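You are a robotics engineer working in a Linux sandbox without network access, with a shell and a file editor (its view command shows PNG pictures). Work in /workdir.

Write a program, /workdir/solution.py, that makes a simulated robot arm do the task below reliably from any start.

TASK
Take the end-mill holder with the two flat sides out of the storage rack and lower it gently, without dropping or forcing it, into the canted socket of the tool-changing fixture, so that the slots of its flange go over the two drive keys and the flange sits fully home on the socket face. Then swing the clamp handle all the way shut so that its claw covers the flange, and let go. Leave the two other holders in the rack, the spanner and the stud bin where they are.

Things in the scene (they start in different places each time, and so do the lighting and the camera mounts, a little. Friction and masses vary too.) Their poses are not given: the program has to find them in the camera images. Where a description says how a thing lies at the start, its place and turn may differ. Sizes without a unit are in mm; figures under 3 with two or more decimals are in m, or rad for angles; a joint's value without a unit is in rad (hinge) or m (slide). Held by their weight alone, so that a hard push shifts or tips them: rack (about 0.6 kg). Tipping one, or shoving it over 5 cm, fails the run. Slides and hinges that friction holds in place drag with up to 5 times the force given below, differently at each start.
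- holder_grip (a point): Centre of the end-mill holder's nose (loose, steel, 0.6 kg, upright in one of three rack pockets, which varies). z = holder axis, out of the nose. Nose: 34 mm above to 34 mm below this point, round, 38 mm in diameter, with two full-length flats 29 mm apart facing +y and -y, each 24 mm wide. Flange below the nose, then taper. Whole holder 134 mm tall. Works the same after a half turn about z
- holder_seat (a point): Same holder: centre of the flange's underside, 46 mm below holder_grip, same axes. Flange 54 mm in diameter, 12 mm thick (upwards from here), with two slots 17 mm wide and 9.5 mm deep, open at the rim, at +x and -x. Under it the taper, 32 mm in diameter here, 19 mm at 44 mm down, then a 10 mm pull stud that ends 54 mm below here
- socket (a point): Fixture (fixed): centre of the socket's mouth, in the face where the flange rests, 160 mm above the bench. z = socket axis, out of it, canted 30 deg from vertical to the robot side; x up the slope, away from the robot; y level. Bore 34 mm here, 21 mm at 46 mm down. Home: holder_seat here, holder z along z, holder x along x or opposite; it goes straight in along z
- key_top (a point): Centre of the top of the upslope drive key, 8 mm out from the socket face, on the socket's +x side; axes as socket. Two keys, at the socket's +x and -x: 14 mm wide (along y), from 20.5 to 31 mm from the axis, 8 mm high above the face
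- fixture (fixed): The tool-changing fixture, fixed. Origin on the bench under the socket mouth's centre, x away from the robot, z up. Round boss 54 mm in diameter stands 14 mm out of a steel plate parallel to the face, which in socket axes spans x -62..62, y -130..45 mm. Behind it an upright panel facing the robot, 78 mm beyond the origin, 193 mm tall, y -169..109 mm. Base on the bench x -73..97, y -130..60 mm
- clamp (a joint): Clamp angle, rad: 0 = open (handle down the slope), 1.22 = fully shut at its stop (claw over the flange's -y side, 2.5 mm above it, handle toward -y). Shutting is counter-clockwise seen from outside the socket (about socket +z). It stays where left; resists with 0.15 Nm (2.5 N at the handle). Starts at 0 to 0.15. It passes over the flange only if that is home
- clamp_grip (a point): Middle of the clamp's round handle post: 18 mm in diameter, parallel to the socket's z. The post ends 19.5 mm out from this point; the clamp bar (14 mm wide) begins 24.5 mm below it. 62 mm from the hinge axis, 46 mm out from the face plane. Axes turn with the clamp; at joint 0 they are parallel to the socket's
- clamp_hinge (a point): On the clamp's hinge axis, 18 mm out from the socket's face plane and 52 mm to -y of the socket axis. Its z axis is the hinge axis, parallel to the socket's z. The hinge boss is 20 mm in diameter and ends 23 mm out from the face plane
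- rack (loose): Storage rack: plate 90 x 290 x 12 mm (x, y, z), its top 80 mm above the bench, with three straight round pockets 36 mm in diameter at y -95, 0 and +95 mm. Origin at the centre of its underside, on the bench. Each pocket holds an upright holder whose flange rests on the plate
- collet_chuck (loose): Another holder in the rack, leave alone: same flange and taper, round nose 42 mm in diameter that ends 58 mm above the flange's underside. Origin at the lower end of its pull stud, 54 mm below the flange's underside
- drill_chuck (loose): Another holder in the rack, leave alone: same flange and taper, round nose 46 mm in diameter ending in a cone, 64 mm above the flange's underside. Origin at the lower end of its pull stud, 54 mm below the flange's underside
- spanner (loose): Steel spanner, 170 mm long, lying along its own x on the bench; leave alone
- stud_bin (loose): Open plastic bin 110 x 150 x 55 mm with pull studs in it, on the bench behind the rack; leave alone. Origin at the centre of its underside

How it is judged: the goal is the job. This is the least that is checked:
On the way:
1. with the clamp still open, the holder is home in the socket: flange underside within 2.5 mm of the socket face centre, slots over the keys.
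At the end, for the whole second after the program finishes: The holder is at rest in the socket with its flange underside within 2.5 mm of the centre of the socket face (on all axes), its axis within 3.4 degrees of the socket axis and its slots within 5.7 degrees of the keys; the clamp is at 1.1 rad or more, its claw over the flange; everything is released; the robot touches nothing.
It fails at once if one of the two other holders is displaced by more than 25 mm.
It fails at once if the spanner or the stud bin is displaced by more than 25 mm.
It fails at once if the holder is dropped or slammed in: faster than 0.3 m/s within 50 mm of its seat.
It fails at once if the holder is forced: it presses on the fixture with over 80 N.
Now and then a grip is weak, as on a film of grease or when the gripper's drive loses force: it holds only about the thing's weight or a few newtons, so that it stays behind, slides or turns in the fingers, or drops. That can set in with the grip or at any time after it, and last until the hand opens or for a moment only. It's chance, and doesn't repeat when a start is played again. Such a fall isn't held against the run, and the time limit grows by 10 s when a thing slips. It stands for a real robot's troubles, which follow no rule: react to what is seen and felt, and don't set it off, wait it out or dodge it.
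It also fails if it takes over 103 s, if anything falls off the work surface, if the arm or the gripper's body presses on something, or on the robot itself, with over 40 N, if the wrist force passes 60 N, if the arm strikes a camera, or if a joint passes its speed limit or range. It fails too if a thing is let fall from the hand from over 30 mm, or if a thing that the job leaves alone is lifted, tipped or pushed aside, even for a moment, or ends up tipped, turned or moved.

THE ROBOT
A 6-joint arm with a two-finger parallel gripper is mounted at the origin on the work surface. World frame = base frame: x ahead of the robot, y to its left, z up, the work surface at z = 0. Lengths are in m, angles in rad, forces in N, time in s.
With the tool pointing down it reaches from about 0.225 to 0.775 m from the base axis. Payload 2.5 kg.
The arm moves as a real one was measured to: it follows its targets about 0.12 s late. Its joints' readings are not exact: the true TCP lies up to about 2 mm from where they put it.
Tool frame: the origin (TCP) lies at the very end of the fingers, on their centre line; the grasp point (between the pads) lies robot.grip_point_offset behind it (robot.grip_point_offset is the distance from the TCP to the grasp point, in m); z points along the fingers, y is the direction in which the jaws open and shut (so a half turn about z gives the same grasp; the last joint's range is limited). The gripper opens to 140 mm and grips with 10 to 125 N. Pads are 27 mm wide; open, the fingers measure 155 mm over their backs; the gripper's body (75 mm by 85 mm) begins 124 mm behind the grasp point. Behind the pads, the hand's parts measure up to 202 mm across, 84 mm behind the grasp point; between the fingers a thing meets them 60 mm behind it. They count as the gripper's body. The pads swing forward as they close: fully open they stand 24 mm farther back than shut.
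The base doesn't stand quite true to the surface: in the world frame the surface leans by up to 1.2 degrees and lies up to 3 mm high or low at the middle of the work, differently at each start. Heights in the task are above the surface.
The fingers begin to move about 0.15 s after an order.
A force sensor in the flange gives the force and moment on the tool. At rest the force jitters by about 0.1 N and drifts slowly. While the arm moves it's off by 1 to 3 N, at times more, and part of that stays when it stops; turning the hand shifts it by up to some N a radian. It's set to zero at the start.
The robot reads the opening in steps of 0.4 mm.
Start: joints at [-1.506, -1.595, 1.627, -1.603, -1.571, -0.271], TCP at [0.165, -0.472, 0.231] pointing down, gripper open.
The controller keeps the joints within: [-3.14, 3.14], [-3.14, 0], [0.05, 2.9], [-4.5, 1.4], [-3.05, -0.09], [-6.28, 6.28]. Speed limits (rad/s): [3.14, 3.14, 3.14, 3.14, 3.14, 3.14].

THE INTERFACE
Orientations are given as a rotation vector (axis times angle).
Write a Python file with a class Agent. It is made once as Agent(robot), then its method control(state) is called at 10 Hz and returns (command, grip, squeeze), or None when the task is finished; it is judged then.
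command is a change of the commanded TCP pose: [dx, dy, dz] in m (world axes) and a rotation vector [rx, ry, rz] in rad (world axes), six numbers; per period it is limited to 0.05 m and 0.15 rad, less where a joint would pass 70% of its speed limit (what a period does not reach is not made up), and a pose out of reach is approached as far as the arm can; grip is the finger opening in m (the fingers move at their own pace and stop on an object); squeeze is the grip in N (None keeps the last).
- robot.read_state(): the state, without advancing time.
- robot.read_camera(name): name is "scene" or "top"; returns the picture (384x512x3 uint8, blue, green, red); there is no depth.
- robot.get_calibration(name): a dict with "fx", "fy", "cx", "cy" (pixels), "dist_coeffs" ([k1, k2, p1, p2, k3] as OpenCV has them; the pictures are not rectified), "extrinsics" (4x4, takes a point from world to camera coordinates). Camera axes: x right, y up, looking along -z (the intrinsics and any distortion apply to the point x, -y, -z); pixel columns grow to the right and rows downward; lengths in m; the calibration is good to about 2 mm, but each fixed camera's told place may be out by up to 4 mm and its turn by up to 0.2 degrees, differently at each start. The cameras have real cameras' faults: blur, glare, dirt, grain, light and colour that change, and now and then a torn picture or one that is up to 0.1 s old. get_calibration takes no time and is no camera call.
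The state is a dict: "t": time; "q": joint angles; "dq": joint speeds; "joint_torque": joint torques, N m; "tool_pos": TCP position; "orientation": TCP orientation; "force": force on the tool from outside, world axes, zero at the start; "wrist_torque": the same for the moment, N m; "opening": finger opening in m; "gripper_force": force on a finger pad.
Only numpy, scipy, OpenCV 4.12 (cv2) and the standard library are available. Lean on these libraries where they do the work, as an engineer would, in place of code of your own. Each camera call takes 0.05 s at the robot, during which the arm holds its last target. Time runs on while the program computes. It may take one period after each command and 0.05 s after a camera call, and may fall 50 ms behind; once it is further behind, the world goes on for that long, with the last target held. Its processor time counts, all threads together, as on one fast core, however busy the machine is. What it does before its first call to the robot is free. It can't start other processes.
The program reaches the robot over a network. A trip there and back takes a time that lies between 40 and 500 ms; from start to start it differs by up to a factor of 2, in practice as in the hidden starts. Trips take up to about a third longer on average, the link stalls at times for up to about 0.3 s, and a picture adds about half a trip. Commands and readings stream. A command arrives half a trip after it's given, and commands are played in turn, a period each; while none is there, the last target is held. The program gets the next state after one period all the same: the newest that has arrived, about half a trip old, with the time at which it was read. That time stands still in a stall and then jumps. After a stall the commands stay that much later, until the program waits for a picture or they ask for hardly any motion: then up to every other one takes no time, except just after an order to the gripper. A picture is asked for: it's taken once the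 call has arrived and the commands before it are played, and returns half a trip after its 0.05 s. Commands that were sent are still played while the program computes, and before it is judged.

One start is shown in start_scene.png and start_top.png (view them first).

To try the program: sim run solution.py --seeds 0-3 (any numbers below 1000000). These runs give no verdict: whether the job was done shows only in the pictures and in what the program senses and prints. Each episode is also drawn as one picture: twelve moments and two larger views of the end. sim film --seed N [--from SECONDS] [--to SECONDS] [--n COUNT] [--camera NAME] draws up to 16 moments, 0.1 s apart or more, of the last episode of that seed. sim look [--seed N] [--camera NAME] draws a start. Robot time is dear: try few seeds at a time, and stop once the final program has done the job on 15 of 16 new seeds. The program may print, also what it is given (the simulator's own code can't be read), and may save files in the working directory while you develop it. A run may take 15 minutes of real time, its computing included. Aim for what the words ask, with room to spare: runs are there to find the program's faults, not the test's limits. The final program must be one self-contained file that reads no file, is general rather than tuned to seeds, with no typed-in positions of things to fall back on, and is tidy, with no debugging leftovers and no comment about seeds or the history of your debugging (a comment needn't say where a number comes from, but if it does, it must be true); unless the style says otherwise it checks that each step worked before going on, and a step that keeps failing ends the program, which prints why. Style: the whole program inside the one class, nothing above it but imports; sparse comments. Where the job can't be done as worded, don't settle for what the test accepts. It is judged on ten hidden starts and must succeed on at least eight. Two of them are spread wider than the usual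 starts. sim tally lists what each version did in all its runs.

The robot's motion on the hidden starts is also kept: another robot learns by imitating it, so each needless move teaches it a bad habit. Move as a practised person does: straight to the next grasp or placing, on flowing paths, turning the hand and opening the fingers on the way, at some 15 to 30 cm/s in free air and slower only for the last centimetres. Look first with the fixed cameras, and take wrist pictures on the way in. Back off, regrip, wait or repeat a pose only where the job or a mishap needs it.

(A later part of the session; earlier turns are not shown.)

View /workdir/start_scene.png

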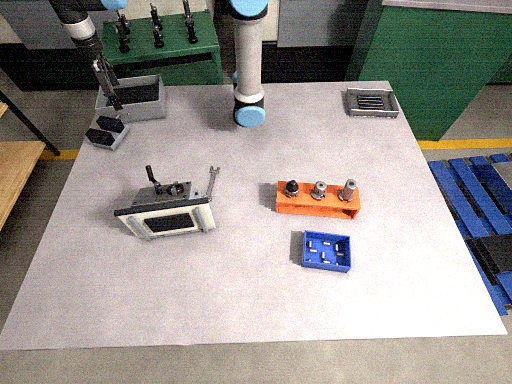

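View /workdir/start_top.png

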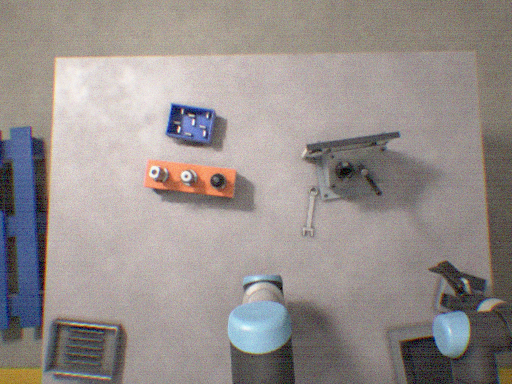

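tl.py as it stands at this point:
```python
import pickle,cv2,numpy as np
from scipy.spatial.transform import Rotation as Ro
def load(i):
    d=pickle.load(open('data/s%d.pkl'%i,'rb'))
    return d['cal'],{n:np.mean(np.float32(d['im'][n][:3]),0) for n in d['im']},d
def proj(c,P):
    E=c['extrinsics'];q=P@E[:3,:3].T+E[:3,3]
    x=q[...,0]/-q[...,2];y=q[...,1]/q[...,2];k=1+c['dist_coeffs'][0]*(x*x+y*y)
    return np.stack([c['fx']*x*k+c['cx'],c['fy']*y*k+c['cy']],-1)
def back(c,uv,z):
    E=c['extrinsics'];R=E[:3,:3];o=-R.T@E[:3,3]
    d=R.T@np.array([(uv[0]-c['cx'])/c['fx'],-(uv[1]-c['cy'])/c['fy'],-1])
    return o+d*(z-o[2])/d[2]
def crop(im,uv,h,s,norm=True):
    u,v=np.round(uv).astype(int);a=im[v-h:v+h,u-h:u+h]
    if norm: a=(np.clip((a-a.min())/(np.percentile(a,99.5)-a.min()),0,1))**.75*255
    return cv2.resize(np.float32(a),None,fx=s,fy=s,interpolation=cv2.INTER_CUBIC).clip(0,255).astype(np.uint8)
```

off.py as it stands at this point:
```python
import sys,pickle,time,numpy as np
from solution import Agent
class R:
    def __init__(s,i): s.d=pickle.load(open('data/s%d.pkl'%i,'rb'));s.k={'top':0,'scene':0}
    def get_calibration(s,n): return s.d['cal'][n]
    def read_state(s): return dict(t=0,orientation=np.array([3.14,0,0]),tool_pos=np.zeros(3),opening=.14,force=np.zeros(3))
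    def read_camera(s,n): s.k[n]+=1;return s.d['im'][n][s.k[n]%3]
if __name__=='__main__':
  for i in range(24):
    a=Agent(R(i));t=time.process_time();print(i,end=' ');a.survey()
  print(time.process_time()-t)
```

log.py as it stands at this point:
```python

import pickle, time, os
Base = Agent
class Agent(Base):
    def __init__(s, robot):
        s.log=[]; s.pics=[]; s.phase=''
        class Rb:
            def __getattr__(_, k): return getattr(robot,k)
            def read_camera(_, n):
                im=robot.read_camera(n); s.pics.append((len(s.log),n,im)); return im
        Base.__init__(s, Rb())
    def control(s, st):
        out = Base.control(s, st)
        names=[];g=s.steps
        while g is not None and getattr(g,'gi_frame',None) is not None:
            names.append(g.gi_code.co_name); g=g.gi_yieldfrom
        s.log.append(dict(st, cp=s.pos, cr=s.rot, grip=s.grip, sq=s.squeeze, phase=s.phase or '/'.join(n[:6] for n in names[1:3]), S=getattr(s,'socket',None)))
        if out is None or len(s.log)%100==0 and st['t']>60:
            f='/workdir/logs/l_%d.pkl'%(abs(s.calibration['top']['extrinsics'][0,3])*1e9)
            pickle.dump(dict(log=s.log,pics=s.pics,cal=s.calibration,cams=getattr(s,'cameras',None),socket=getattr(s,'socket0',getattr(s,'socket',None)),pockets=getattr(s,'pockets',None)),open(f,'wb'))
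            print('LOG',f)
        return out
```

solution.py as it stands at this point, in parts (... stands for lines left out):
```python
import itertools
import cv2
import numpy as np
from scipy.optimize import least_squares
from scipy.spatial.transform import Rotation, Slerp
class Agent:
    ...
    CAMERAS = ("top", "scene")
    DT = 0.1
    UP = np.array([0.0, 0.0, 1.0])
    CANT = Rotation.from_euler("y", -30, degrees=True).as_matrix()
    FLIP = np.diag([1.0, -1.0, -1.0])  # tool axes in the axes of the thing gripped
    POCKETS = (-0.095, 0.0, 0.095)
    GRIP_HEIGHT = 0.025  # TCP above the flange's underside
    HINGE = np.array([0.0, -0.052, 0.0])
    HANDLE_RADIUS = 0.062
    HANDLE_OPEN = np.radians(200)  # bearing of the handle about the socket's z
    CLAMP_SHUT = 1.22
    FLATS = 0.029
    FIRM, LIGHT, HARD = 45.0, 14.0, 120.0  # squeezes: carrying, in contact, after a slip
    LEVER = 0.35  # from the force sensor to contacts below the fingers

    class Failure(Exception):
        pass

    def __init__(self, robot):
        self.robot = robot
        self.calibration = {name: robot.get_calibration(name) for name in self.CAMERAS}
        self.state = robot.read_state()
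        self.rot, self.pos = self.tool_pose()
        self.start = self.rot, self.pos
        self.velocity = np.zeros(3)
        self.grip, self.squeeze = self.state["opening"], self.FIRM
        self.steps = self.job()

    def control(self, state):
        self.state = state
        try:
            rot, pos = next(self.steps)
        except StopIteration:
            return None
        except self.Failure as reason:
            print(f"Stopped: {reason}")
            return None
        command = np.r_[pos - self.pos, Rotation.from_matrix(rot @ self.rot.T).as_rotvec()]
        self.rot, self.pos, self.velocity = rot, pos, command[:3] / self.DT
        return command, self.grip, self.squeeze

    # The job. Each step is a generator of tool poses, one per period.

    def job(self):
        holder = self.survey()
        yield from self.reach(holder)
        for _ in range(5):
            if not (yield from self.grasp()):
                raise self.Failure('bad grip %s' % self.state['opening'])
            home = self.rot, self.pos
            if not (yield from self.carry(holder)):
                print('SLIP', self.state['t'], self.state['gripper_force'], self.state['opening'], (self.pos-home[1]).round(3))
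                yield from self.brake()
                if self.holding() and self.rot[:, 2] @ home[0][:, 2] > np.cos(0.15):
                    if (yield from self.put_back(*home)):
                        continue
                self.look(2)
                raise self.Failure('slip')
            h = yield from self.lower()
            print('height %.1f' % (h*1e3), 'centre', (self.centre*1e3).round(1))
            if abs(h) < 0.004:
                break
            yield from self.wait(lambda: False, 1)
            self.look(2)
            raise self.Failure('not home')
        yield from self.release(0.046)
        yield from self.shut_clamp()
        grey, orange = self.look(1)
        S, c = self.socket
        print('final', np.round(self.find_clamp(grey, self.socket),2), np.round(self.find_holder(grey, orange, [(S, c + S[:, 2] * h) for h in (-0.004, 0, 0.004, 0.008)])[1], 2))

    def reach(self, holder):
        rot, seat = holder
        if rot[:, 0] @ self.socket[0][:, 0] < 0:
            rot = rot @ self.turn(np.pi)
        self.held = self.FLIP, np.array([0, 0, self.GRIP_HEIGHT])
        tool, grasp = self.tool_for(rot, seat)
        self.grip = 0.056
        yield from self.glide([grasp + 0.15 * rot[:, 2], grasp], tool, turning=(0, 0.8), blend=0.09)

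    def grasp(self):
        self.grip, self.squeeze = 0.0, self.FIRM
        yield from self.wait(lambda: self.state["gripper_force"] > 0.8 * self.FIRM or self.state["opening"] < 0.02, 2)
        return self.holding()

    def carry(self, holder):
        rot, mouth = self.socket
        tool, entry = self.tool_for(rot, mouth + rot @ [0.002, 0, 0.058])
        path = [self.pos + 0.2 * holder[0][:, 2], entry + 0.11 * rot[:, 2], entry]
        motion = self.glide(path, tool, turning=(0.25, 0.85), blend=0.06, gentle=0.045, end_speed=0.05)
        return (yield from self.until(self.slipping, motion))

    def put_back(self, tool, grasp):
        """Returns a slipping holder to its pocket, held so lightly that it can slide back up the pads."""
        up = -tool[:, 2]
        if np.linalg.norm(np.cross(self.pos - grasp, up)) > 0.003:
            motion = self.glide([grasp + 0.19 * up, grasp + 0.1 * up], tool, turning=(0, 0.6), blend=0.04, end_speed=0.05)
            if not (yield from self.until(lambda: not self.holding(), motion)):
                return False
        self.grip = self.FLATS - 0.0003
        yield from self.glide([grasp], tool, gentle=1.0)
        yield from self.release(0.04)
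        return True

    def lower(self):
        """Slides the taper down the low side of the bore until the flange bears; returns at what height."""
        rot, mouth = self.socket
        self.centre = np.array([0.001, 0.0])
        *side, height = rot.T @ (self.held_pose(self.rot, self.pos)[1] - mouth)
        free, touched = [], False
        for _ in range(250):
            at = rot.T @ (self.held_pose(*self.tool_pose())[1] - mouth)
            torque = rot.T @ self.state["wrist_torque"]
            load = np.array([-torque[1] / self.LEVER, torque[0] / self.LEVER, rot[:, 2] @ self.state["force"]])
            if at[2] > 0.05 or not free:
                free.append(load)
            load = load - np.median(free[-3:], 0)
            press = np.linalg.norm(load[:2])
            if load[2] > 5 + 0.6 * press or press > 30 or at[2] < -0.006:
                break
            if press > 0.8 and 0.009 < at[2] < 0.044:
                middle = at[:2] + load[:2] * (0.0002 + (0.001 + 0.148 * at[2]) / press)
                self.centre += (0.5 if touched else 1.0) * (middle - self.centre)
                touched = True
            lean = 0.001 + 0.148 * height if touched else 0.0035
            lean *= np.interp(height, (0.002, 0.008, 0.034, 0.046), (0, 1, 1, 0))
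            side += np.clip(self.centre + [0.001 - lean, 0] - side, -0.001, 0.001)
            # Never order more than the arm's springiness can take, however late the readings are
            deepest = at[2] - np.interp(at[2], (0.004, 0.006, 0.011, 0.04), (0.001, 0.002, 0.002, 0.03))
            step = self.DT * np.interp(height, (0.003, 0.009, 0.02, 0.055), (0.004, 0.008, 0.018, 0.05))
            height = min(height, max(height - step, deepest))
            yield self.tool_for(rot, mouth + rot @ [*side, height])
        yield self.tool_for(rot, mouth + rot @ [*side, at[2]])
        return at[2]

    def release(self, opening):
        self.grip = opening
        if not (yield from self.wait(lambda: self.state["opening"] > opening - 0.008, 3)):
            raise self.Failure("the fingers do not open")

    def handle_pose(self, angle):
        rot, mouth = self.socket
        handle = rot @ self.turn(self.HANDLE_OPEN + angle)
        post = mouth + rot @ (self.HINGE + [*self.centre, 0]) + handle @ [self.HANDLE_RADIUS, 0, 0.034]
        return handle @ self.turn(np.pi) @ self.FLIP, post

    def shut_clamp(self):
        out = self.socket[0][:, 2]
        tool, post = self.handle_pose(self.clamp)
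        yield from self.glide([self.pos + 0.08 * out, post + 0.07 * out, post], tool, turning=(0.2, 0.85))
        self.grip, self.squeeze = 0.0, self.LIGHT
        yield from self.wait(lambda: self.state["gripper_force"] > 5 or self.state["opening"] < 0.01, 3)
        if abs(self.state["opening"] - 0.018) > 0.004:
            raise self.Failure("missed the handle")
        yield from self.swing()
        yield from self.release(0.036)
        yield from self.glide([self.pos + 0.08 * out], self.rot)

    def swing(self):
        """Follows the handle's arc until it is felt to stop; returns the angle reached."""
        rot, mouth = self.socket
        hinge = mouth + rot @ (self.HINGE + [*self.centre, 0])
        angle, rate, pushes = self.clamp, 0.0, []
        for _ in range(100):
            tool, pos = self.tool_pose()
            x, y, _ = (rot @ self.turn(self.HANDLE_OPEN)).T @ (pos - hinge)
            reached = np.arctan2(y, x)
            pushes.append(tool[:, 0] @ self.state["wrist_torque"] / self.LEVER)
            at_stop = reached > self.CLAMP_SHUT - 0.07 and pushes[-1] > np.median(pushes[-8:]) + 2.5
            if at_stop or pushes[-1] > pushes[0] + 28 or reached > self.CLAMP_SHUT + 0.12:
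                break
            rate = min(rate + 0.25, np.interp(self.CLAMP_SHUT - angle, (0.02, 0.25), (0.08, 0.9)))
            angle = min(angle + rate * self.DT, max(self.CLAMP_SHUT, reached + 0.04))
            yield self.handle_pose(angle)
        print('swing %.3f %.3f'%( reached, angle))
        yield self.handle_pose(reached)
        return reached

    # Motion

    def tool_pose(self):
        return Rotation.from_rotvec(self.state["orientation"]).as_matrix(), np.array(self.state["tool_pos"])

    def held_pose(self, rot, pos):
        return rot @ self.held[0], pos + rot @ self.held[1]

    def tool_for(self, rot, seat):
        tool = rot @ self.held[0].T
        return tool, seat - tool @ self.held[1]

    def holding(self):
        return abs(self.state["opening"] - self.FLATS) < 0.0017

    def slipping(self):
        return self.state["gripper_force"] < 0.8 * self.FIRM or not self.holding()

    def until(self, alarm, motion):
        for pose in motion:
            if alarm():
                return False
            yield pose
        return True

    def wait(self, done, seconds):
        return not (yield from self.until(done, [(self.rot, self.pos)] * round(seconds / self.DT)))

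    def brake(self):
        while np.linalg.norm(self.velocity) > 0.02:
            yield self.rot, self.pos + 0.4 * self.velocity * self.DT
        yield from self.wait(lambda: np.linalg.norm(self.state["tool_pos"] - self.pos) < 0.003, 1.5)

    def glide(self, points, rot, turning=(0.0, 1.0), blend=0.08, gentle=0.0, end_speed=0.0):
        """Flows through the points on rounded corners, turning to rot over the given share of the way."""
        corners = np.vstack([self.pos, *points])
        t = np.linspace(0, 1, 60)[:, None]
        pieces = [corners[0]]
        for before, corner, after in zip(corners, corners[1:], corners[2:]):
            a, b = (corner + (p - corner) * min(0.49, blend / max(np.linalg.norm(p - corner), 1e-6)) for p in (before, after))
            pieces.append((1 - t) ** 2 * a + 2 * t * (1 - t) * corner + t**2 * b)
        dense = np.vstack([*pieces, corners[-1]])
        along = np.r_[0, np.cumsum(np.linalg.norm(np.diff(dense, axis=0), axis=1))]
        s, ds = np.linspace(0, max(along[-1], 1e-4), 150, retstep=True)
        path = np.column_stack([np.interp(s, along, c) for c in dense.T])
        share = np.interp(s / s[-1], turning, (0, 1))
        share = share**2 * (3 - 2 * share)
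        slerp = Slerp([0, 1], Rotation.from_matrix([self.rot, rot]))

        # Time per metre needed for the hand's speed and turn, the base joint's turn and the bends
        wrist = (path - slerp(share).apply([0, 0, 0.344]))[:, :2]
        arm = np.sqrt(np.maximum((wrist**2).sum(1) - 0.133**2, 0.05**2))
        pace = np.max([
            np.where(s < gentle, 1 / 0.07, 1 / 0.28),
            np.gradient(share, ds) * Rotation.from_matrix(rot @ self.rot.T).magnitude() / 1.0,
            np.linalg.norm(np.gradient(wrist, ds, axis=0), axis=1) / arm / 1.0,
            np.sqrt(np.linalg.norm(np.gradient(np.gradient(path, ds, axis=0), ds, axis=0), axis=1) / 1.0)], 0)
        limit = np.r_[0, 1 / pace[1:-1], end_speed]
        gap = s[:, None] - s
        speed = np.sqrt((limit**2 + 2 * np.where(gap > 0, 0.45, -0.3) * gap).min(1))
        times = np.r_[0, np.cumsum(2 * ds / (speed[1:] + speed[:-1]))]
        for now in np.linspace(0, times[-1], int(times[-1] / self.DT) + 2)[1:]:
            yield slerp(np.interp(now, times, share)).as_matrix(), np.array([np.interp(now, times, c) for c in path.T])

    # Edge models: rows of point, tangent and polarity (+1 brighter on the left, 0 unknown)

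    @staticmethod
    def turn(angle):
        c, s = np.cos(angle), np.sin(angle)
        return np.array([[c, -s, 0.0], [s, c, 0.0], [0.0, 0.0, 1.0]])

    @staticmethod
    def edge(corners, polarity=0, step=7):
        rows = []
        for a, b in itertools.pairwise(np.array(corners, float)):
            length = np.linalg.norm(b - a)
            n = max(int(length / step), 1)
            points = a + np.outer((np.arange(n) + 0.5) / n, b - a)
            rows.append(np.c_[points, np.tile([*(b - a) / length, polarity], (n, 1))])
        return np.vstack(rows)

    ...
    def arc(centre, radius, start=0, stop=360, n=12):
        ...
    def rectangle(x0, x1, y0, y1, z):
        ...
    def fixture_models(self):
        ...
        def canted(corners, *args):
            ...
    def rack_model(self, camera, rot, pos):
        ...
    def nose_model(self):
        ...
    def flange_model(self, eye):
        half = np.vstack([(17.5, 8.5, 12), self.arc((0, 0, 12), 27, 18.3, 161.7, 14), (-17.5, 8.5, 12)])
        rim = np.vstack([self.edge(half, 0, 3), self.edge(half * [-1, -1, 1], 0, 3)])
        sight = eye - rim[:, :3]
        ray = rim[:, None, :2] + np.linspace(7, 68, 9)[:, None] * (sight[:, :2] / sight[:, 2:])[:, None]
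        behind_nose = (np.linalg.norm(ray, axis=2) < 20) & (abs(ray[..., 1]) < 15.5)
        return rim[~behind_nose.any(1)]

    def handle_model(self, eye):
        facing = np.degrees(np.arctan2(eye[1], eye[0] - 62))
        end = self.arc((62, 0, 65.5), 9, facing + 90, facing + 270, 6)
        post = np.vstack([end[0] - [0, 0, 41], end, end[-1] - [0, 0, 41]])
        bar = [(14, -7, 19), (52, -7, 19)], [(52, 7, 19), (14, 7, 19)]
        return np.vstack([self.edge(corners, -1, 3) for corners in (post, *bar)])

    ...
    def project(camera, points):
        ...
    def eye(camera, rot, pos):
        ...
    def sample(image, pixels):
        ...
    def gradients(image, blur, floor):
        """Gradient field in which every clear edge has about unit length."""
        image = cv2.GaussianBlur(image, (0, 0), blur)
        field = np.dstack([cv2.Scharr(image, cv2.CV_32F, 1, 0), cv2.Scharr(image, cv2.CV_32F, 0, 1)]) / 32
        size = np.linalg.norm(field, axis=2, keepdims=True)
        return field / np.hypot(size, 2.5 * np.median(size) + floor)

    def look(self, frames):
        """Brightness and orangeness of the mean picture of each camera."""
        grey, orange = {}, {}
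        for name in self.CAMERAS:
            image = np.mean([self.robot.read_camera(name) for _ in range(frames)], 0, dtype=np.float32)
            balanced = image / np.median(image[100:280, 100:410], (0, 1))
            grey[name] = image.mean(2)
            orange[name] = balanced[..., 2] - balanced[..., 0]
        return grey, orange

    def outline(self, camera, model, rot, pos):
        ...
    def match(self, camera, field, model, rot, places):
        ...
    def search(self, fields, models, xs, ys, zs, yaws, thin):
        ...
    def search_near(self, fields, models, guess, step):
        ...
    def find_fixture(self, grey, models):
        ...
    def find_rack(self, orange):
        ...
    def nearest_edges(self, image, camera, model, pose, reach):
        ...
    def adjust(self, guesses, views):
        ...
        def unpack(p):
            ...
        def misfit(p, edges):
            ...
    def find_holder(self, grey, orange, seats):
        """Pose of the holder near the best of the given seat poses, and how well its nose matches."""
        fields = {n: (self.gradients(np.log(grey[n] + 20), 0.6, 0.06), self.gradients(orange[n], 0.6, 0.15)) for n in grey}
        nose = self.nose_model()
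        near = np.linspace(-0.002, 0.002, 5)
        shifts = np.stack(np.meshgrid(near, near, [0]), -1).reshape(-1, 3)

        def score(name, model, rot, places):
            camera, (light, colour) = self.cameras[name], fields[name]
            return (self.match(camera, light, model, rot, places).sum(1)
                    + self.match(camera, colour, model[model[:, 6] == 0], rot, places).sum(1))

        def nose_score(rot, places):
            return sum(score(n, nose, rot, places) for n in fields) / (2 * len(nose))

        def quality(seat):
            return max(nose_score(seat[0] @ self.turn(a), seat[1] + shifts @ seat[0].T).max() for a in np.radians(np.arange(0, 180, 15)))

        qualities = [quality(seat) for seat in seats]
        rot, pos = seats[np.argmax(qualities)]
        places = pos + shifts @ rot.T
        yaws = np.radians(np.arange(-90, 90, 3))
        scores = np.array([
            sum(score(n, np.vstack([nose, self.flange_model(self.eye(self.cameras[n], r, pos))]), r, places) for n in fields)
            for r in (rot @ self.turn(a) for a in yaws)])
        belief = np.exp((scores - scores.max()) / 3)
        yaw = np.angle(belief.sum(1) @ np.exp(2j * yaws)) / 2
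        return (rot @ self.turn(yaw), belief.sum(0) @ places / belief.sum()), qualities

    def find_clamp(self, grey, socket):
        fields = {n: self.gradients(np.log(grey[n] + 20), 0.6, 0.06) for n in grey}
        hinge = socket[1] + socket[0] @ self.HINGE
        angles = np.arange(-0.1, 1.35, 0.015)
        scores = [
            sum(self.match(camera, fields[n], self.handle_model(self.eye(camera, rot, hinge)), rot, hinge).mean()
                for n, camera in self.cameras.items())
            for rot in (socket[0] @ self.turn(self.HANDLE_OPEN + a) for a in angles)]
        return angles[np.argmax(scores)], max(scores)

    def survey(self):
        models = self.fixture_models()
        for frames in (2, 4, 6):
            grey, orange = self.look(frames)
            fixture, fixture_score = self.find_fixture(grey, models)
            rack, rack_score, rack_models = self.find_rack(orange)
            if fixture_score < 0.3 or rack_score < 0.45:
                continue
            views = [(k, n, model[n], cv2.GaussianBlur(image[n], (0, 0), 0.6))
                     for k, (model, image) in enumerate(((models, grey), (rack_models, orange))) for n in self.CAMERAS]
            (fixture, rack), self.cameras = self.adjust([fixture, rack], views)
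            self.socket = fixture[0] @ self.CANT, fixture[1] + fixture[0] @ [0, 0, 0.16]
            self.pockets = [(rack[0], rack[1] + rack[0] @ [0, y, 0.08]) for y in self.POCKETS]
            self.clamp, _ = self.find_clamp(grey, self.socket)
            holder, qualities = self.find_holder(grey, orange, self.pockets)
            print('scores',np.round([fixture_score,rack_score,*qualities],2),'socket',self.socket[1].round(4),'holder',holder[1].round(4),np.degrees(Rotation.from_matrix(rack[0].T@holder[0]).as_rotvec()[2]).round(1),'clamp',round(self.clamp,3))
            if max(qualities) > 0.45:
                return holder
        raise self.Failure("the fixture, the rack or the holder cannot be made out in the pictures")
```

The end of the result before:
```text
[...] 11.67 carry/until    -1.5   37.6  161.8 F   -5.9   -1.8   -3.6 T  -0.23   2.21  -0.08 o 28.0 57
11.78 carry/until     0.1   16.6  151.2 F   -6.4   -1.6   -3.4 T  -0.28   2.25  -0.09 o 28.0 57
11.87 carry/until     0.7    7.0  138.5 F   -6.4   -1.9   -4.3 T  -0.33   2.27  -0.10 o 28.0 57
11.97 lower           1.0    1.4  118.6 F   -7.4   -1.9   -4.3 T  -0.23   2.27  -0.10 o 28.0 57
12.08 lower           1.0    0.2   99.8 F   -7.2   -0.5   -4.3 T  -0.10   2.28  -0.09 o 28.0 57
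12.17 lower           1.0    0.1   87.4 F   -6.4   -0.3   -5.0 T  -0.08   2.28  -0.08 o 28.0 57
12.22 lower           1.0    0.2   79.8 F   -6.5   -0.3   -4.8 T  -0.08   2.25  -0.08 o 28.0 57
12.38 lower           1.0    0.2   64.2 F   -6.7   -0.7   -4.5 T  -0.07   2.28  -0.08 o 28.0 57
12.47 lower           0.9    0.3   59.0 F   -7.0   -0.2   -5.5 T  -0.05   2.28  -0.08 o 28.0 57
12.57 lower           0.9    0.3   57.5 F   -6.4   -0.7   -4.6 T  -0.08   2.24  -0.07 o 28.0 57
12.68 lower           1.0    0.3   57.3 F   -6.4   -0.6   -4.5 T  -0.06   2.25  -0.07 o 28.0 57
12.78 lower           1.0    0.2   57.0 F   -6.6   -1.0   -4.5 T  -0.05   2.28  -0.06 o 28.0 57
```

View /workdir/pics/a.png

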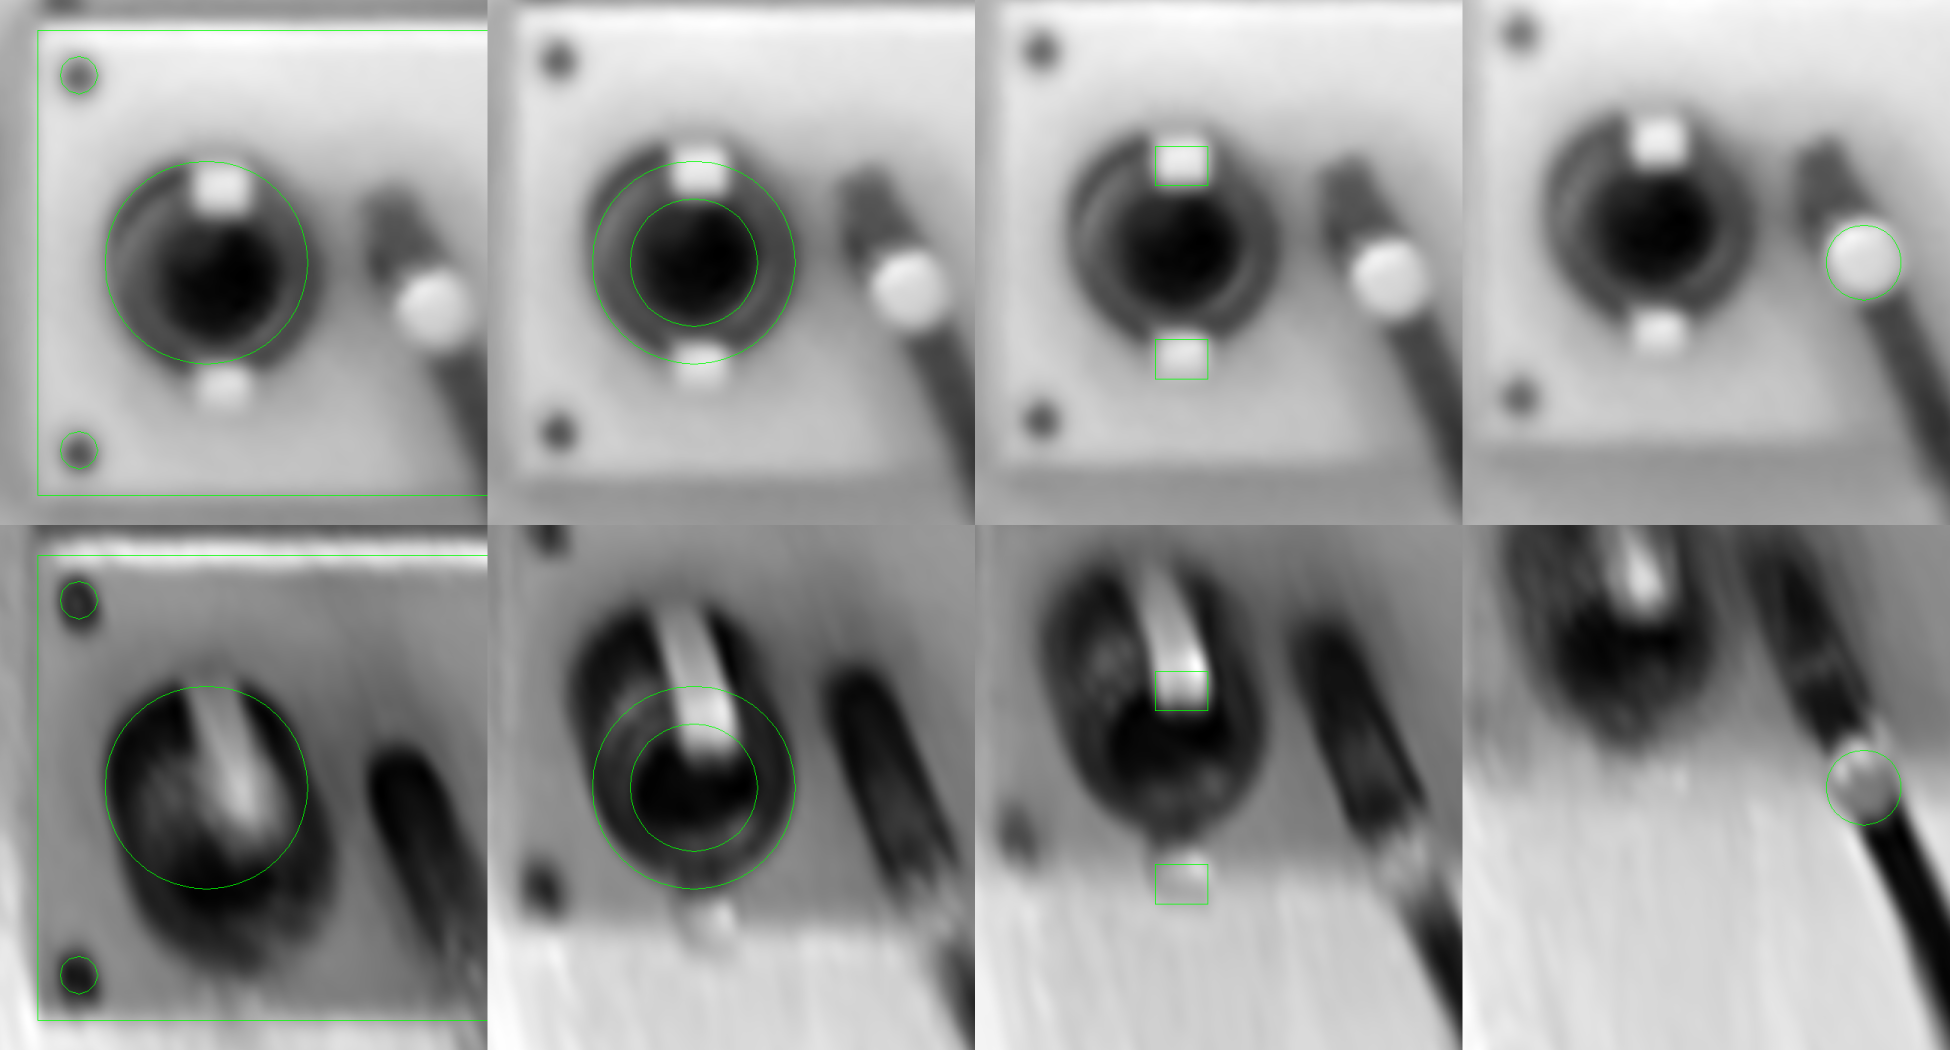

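```bash
cd /workdir; python3 - <<'E'
from tl import *
R=[]
for s in(6,9,5,8):
    d=pickle.load(open('logs/s%d.pkl'%s,'rb'));S,c=d['socket'];r=[]
    k=d['pics'][-1][0]
    if s==5: c=d['pockets'][1][1]
    for n in('scene','top'):
        im=np.mean([np.float32(p[2]) for p in d['pics'] if p[0]==k and p[1]==n],0)
        r.append(crop(im,proj(d['cams'][n],c+S[:,2]*.03),34,7))
    R.append(np.vstack(r))
cv2.imwrite('pics/a.png',np.hstack(R))
E
```

View /workdir/pics/a.png

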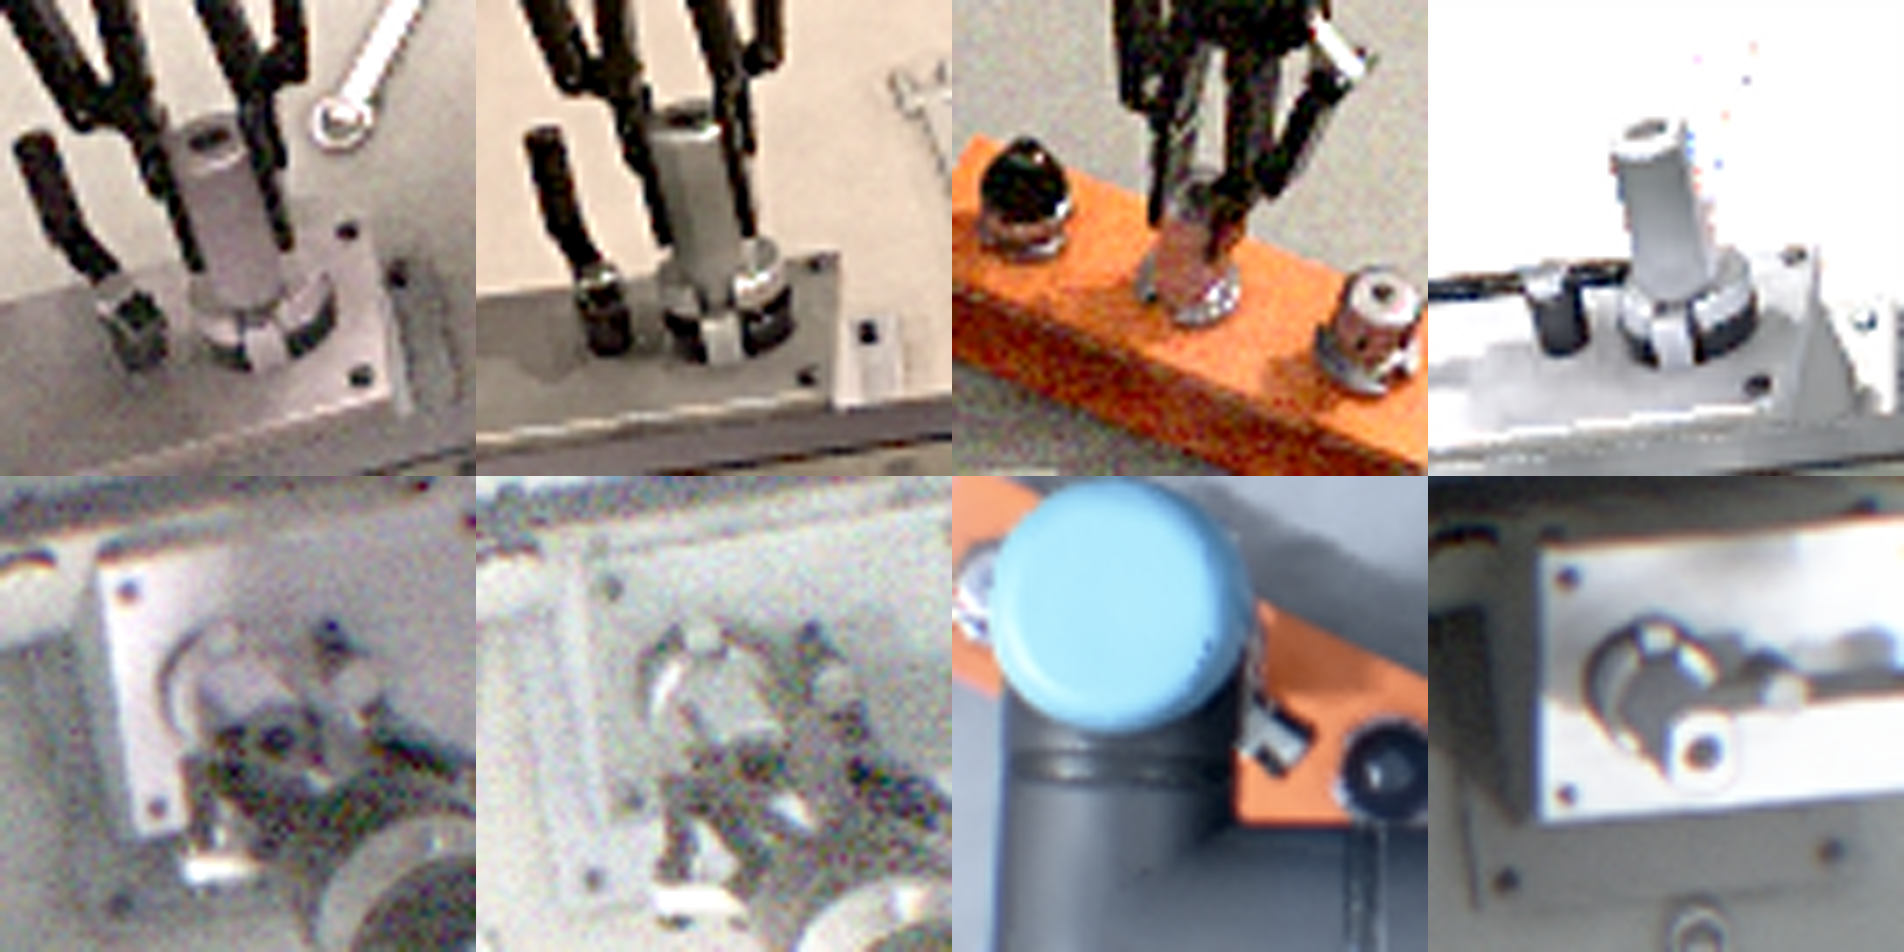

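```bash
cd /workdir; python3 - <<'E'
s=open('head.py').read()
s=s.replace('''    FIRM, LIGHT, HARD = 45.0, 14.0, 120.0  # squeezes: carrying, in contact, after a slip
''','''    SQUEEZE = 45.0
    EASED = FLATS - 0.0004  # opening at which the holder slides in the pads before it is forced
''').replace('''        self.grip, self.squeeze = self.state["opening"], self.FIRM
''','''        self.grip = self.state["opening"]
        self.centre = np.array([0.001, 0.0])  # the bore's axis as felt, in socket axes
''').replace("self.grip, self.squeeze\n","self.grip, self.SQUEEZE\n")
open('head.py','w').write(s)

s=open('motion.py').read()
a=s.index('    def job');b=s.index('    # Motion')
s=s[:a]+'''    def job(self):
        holder = self.survey()
        for _ in range(4):
            if (yield from self.fetch(holder)) and (yield from self.insert()):
                break
            holder = yield from self.relocate()
            if self.is_home(holder[1]):
                break
        else:
            raise self.Failure("the holder keeps slipping out of the hand")
        for _ in range(3):
            yield from self.shut_clamp()
            self.clamp = self.find_clamp(self.look(1)[0])
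            print('clamp seen', round(self.clamp, 2))
            if self.clamp > self.CLAMP_SHUT - 0.05:
                return
        raise self.Failure("the clamp does not shut")

    def fetch(self, holder):
        """Brings the holder to the socket's mouth; False if it is not in the hand there."""
        rot, seat = holder
        if rot[:, 0] @ self.socket[0][:, 0] < 0:
            rot = rot @ self.turn(np.pi)
        self.held = self.FLIP, np.array([0, 0, self.GRIP_HEIGHT])
        tool, grasp = self.tool_for(rot, seat)
        self.grip = 0.056
        yield from self.glide([grasp + 0.15 * rot[:, 2], grasp], tool, turning=(0, 0.8), blend=0.09)
        for _ in range(3):
            self.grip = 0.0
            yield from self.wait(lambda: self.state["gripper_force"] > 0.87 * self.SQUEEZE or self.state["opening"] < 0.02, 2)
            if not self.holding():
                print('BADGRIP', self.state['opening'])
                return False
            if (yield from self.until(self.slipping, self.carry())):
                return True
            print('SLIP', self.state['t'], self.state['gripper_force'], self.state['opening'], (self.pos-grasp).round(3))
            yield from self.brake()
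            if not self.holding():
                return False
            if self.rot[:, 2] @ self.UP > -0.985:
                return (yield from self.realign())
            if not (yield from self.put_back(tool, grasp)):
                return False
        return False

    def entry_pose(self, height=0.058):
        rot, mouth = self.socket
        return self.tool_for(rot, mouth + rot @ [self.centre[0] + self.SAG, self.centre[1], height])

    def carry(self):
        rot, mouth = self.socket
        tool, entry = self.entry_pose()
        x, y, _ = self.CANT @ rot.T @ (self.pos - entry)
        if np.hypot(x, y) < 0.06:
            return self.glide([entry], tool, gentle=1.0)
        over_panel = 0.05 * (x > 0.5 * abs(y))
        path = [self.pos + (0.15 + over_panel) * -self.rot[:, 2], entry + (0.045 + over_panel) * rot[:, 2], entry]
        return self.glide(path, tool, turning=(0.3, 0.9), blend=0.05, gentle=0.04, end_speed=0.05)

    def put_back(self, tool, grasp):
        """Returns a slipping holder to its pocket and lets go, ready for a fresh grip."""
        up = -tool[:, 2]
        if np.linalg.norm(np.cross(self.pos - grasp, up)) > 0.002:
            motion = self.glide([grasp + 0.18 * up, grasp + 0.1 * up], tool, turning=(0, 0.6), blend=0.04, end_speed=0.06)
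            if not (yield from self.until(lambda: not self.holding(), motion)):
                return False
        self.grip = self.EASED
        yield from self.glide([grasp], tool, gentle=1.0)
        yield from self.release(0.042)
        return True

    def realign(self):
        """Looks at how the holder now sits in the fingers and lines it up with the socket again."""
        self.grip = 0.0
        tool, hover = self.entry_pose(0.12)
        yield from self.glide([hover], tool)
        yield from self.settle()
        if self.holding():
            self.gauge(0.6)
            tool, entry = self.entry_pose()
            motion = self.glide([self.entry_pose(0.09)[1], entry], tool, turning=(0, 0.5), gentle=1.0, end_speed=0.05)
            yield from self.until(lambda: not self.holding(), motion)
        return self.holding()

    def insert(self):
        """Seats the holder and lets go of it; False if it has left the hand before that."""
        for twist in (0.0, 0.0, 0.05, -0.05):
            height = yield from self.lower(twist)
            print('height %.1f' % (height*1e3), 'centre', (self.centre*1e3).round(1), 'pad', round(self.state['gripper_force']))
            if abs(height) > 0.0035 or not self.holding():
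                yield from self.settle()
                if not self.holding():
                    return False
                seat = self.gauge(0.1)
                if not self.is_home(seat):
                    height = (seat - self.socket[1]) @ self.socket[0][:, 2]
                    if height > 0.02:
                        yield from self.realign()
                    else:
                        yield from self.glide([self.pos + (0.03 - height) * self.socket[0][:, 2]], self.rot, gentle=1.0)
                        yield from self.settle()
                    continue
            yield from self.release(0.046)
            return True
        raise self.Failure("the holder does not go home in the socket")

    def lower(self, twist):
        """Slides the taper down the low side of the bore until it is stopped; returns at what height."""
        rot, mouth = self.socket
        holder = rot @ self.turn(twist)
        self.grip = self.EASED
        *side, height = rot.T @ (self.held_pose(self.rot, self.pos)[1] - mouth)
        start, free, touched, blocked = height, [], False, 0
        for _ in range(200):
            at = rot.T @ (self.held_pose(*self.tool_pose())[1] - mouth)
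            torque = rot.T @ self.state["wrist_torque"]
            load = np.array([-torque[1] / self.LEVER, torque[0] / self.LEVER, rot[:, 2] @ self.state["force"]])
            if at[2] > start - 0.004 or not free:
                free.append(load)
            load = load - np.median(free[-5:], 0)
            press = np.linalg.norm(load[:2])
            bearing = load[2] > 5 + 0.5 * press or press > 25
            blocked = blocked + 1 if bearing else 0
            if (bearing and not 0.0035 < at[2] < 0.014) or blocked > 10 or at[2] < -0.005 or not self.holding():
                break

            # The wall pushes toward the axis, and the taper's clearance says how far off that is
            if press > 0.8 and not bearing and 0.009 < at[2] < 0.044:
                middle = at[:2] + load[:2] * (0.0002 + (0.001 + 0.148 * at[2]) / press)
                self.centre += (0.5 if touched else 1.0) * (middle - self.centre)
                touched = True
            elif press > 2 and not bearing:
                self.centre += 3e-5 * load[:2]
            lean = 0.0005 + 0.148 * height if touched else np.interp(height, (0.016, 0.034), (0.006, 0.0035))
            lean *= np.interp(height, (0.002, 0.008, 0.034, 0.046), (0, 1, 1, 0))
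            side += np.clip(self.centre + [self.SAG - lean, 0] - side, -0.001, 0.001)

            # Order no more than the arm's give can take up, however late the readings are
            lead = np.interp(at[2], (0.004, 0.006, 0.011, 0.03, 0.06), (0.001, 0.002, 0.003, 0.02, 0.06))
            step = self.DT * np.interp(height, (0.003, 0.009, 0.02, 0.055), (0.004, 0.007, 0.016, 0.05))
            height = at[2] - 0.0002 if bearing else min(height, max(height - step, at[2] - lead))
            yield self.tool_for(holder, mouth + rot @ [*side, height])
        yield self.tool_for(holder, mouth + rot @ [*side, at[2]])
        return at[2]

    def is_home(self, seat):
        offset = self.socket[0].T @ (seat - self.socket[1])
        return np.linalg.norm(offset[:2]) < 0.008 and abs(offset[2]) < 0.004

    def relocate(self):
        """Finds the holder again after it has left the hand."""
        yield from self.brake()
        yield from self.release(0.056)
        if self.pos[2] < 0.28:
            yield from self.glide([self.pos + min(0.28 - self.pos[2], 0.15) * -self.rot[:, 2]], self.rot)
        rot, mouth = self.socket
        seats = self.pockets + [(rot, mouth + rot[:, 2] * height) for height in (0, 0.008)]
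        holder, quality = self.find_holder(*self.look(2, ["scene"]), seats)
        print('relocate', quality, holder[1])
        if quality < 0.55:
            yield from self.glide([self.pos + 0.06 * self.UP, self.start[1] + 0.1 * self.UP], self.start[0])
            holder, quality = self.find_holder(*self.look(3), seats)
            print('relocate2', quality, holder[1])
            if quality < 0.35:
                raise self.Failure("the holder has fallen and is neither in the rack nor in the socket")
        return holder

    def release(self, opening):
        self.grip = opening
        if not (yield from self.wait(lambda: self.state["opening"] > opening - 0.01, 3)):
            raise self.Failure("the fingers do not open")

    def hinge(self):
        return self.socket[1] + self.socket[0] @ (self.HINGE + [0.001, self.centre[1], 0])

    def handle_pose(self, angle):
        handle = self.socket[0] @ self.turn(self.HANDLE_OPEN + angle)
        return handle @ self.turn(np.pi) @ self.FLIP, self.hinge() + handle @ [self.HANDLE_RADIUS, 0, 0.034]

    def shut_clamp(self):
        out = self.socket[0][:, 2]
        tool, post = self.handle_pose(self.clamp)
        rise = max(0.07 - (self.pos - post) @ out, 0.002)
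        yield from self.glide([self.pos + rise * out, post + 0.07 * out, post], tool, turning=(0.15, 0.85))
        self.grip = 0.02  # loosely round the post, so that it can turn and slide between the pads
        yield from self.wait(lambda: False, 0.2)
        yield from self.swing()
        self.grip = 0.036
        yield from self.wait(lambda: False, 0.2)
        yield from self.glide([self.pos + 0.07 * out], self.rot)

    def swing(self):
        """Follows the handle's arc until it is felt to stop."""
        angle, rate, pushes = self.clamp, 0.0, []
        end = self.CLAMP_SHUT + 0.02
        for _ in range(100):
            tool, pos = self.tool_pose()
            x, y, _ = (self.socket[0] @ self.turn(self.HANDLE_OPEN)).T @ (pos - self.hinge())
            reached = np.arctan2(y, x)
            pushes.append(tool[:, 0] @ self.state["wrist_torque"] / self.LEVER)
            at_stop = reached > end - 0.08 and pushes[-1] > np.median(pushes[-8:]) + 2.5
            if at_stop or pushes[-1] > pushes[0] + 28 or reached > end + 0.12:
                break
            rate = min(rate + 0.25, np.interp(end - angle, (0.02, 0.25), (0.08, 0.9)))
            angle = min(angle + rate * self.DT, max(end, reached + 0.04))
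            yield self.handle_pose(angle)
        print('swing %.3f %.3f'%( reached, angle))
        if angle - reached < 0.1:
            yield self.handle_pose(reached)

'''+s[b:]
s=s.replace('''        return abs(self.state["opening"] - self.FLATS) < 0.0017
''','''        return abs(self.state["opening"] - self.FLATS) < 0.0017 and self.state["gripper_force"] > 0.5
''').replace('self.state["gripper_force"] < 0.8 * self.FIRM or','abs(self.state["gripper_force"] - self.SQUEEZE) > 7 or')
s=s.replace('''        yield from self.wait(lambda: np.linalg.norm(self.state["tool_pos"] - self.pos) < 0.003, 1.5)
''','''        yield from self.settle()

    def settle(self):
        yield from self.wait(lambda: np.linalg.norm(self.state["tool_pos"] - self.pos) < 0.003, 1.5)
''')
open('motion.py','w').write(s)

s=open('head.py').read()
s=s.replace("    LEVER =","    SAG = 0.001  # of the loaded arm, down the slope\n    LEVER =");open('head.py','w').write(s)

s=open('vision.py').read()
s=s.replace("def look(self, frames):","def look(self, frames, names=CAMERAS):").replace("        for name in self.CAMERAS:\n            image","        for name in names:\n            image")
s=s.replace("/ (2 * len(nose))","/ (len(fields) * len(nose))").replace("belief.sum()), qualities","belief.sum()), max(qualities)")
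s=s.replace("holder, qualities = self.find_holder","holder, quality = self.find_holder").replace("*qualities],2)","quality],2)").replace("max(qualities) > 0.45","quality > 0.45")
s=s.replace("def find_clamp(self, grey, socket):\n","def find_clamp(self, grey):\n        socket = self.socket\n").replace("return angles[np.argmax(scores)], max(scores)","return angles[np.argmax(scores)]").replace("self.clamp, _ = self.find_clamp(grey, self.socket)","self.clamp = self.find_clamp(grey)")
s=s.replace("fixture[0] @ [0, 0, 0.16]","fixture[0] @ [0.001, 0, 0.1605]")
s=s.replace('''    def handle_model''','''    def shank_model(self, eye):
        """Outline of the flange, the taper and the stud."""
        facing = np.degrees(np.arctan2(eye[1], eye[0]))
        hidden = min(22 * max(eye[2], 0) / np.hypot(*eye[:2]), 38)
        rings = [self.arc((0, 0, z), r, facing - 90, facing + 90, n)
                 for r, z, n in ((27, 12, 12), (27, 0, 12), (16 - 0.148 * hidden, -hidden, 1), (9.5, -44, 4), (5, -46, 1), (5, -54, 3))]
        sides = [[upper[k], lower[k]] for upper, lower in zip(rings[::2], rings[1::2]) for k in (0, -1)]
        return np.vstack([self.edge(corners, 0, 3) for corners in (*sides, rings[0], rings[1], rings[3], rings[5])])

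    def handle_model''')
s=s.replace('''    def find_clamp''','''    def gauge(self, most_tilt):
        """Measures how far the holder has slid and swung between the pads; returns where its seat is seen."""
        grey, _ = self.look(2, ["scene"])
        self.state = self.robot.read_state()
        camera, field = self.cameras["scene"], self.gradients(np.log(grey["scene"] + 20), 0.7, 0.05)
        tool, pos = self.tool_pose()
        hand = tool @ self.FLIP
        slides, errors = np.arange(-0.012, 0.05, 0.001), np.arange(-0.005, 0.0051, 0.001)
        best = -np.inf
        for tilt in np.arange(-0.06, most_tilt, 0.02):
            rot = Rotation.from_euler("y", tilt).as_matrix()
            seats = [0, 0, 0.025] - np.outer(0.025 + self.GRIP_HEIGHT + slides, rot[:, 2])
            places = pos + (seats[:, None] + np.outer(errors, [0, 1, 0])).reshape(-1, 3) @ hand.T
            model = np.vstack([self.nose_model(), self.shank_model(self.eye(camera, hand @ rot, pos))])
            scores = self.match(camera, field, model, hand @ rot, places).mean(1)
            if scores.max() > best:
                best, seen = scores.max(), places[scores.argmax()]
                self.held = self.FLIP @ rot, self.FLIP @ seats[scores.argmax() // len(errors)]
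                info = tilt, slides[scores.argmax() // len(errors)], errors[scores.argmax() % len(errors)]
        print('gauge', round(best, 2), np.round(info, 4), (self.socket[0].T @ (seen - self.socket[1]) * 1e3).round(1))
        return seen

    def find_clamp''')
open('vision.py','w').write(s)
E
sed -i 's/sq=s.squeeze, //' log.py; cat head.py motion.py vision.py > solution.py
cat > off2.py <<'E'
from off import *
for i in range(24):
    a=Agent(R(i))
    import io,contextlib
    with contextlib.redirect_stdout(io.StringIO()): h=a.survey()
    g,o=a.look(2,['scene']);S,c=a.socket
    seats=a.pockets+[(S,c),(S,c+S[:,2]*.008)]
    r=[a.find_holder(g,o,[s]) for s in seats];k=np.argmax([x[1] for x in r])
    g,o=a.look(2);r2=[a.find_holder(g,o,[s])[1] for s in seats]
    from scipy.spatial.transform import Rotation as Ro
    print(i,np.round([x[1] for x in r],2),np.round(r2,2),np.degrees(Ro.from_matrix(h[0].T@r[k][0][0]).as_rotvec()[2]).round(),((r[k][0][1]-h[1])*1e3).round(1))
E
OMP_NUM_THREADS=1 python3 off2.py
```

```text
0 [ 0.91 -0.03  0.05  0.01  0.01] [ 0.7   0.2   0.17 -0.07 -0.02] -1.0 [0.4 0.1 0. ]
1 [0.08 0.78 0.04 0.01 0.02] [0.22 0.85 0.32 0.04 0.1 ] -3.0 [0.2 0.3 0. ]
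2 [-0.07 -0.07  0.78  0.01  0.  ] [0.12 0.3  0.94 0.04 0.03] -1.0 [ 0.3 -0.3  0. ]
3 [-0.09  0.06  0.9   0.01  0.  ] [0.1  0.39 0.97 0.01 0.01] 2.0 [ 0.4 -0.6  0. ]
4 [ 0.9  -0.05 -0.05  0.    0.  ] [ 0.84  0.17  0.05 -0.05 -0.02] -6.0 [ 0.5  0.5 -0. ]
5 [-0.11  0.78  0.02  0.    0.  ] [0.1  0.78 0.3  0.02 0.01] 9.0 [-0.  -0.4 -0. ]
6 [ 0.77 -0.07  0.03  0.    0.  ] [ 0.8   0.17  0.19 -0.02  0.02] -3.0 [0.1 0.6 0. ]
7 [-0.22 -0.02  0.65  0.01  0.01] [0.05 0.36 0.76 0.   0.01] -4.0 [1.6 0.9 0. ]
8 [-0.03  0.66 -0.07  0.    0.01] [0.36 0.83 0.15 0.09 0.17] -0.0 [0.6 0.2 0. ]
9 [ 0.91 -0.07  0.1   0.    0.  ] [0.82 0.09 0.25 0.03 0.03] 3.0 [-0.1 -0.4  0. ]
10 [-0.03  0.93  0.08  0.01  0.02] [0.28 0.88 0.25 0.01 0.04] 0.0 [-0.2 -0.1  0. ]
11 [ 1.32 -0.19 -0.08  0.   -0.  ] [1.   0.06 0.03 0.07 0.08] -1.0 [ 0.4  0.3 -0. ]
12 [-0.07  0.07  0.77  0.13  0.03] [0.17 0.17 0.89 0.12 0.02] -14.0 [ 0.1  1.1 -0. ]
13 [-0.05 -0.09  0.66  0.   -0.  ] [0.24 0.08 0.78 0.03 0.02] -3.0 [ 0.4 -0.2 -0. ]
14 [-0.18  0.84 -0.05 -0.08 -0.04] [ 0.04  0.83  0.24 -0.01  0.02] -4.0 [0.5 0.1 0. ]
15 [ 1.03 -0.   -0.03 -0.07  0.09] [ 0.97  0.26  0.12 -0.01  0.06] -2.0 [0.3 0.6 0. ]
16 [-0.07  0.85 -0.03  0.02  0.04] [ 0.12  0.85  0.11 -0.02  0.05] -2.0 [0.8 0.3 0. ]
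17 [ 0.88  0.05 -0.04 -0.    0.  ] [0.81 0.3  0.14 0.02 0.05] -4.0 [0.6 0.4 0. ]
18 [ 1.45 -0.08 -0.07  0.03 -0.02] [ 1.12  0.1  -0.01 -0.09 -0.06] -2.0 [0.4 0.8 0. ]
19 [-0.13 -0.03  0.62  0.03  0.02] [0.15 0.25 0.82 0.01 0.04] 3.0 [0.4 0.2 0. ]
20 [ 1.07 -0.14 -0.09  0.04 -0.02] [ 1.03  0.05 -0.01  0.08  0.11] -6.0 [0.4 0.3 0. ]
21 [ 0.66 -0.02 -0.16  0.01  0.09] [ 0.88  0.32  0.08 -0.05  0.02] 1.0 [-0.2  0.4 -0. ]
22 [-0.15  1.35  0.06  0.    0.01] [0.07 1.08 0.34 0.08 0.05] 0.0 [ 0.1  0.1 -0. ]
23 [-0.11 -0.09  0.73  0.    0.  ] [0.13 0.14 0.88 0.05 0.05] 0.0 [ 0.3  1.1 -0. ]
```

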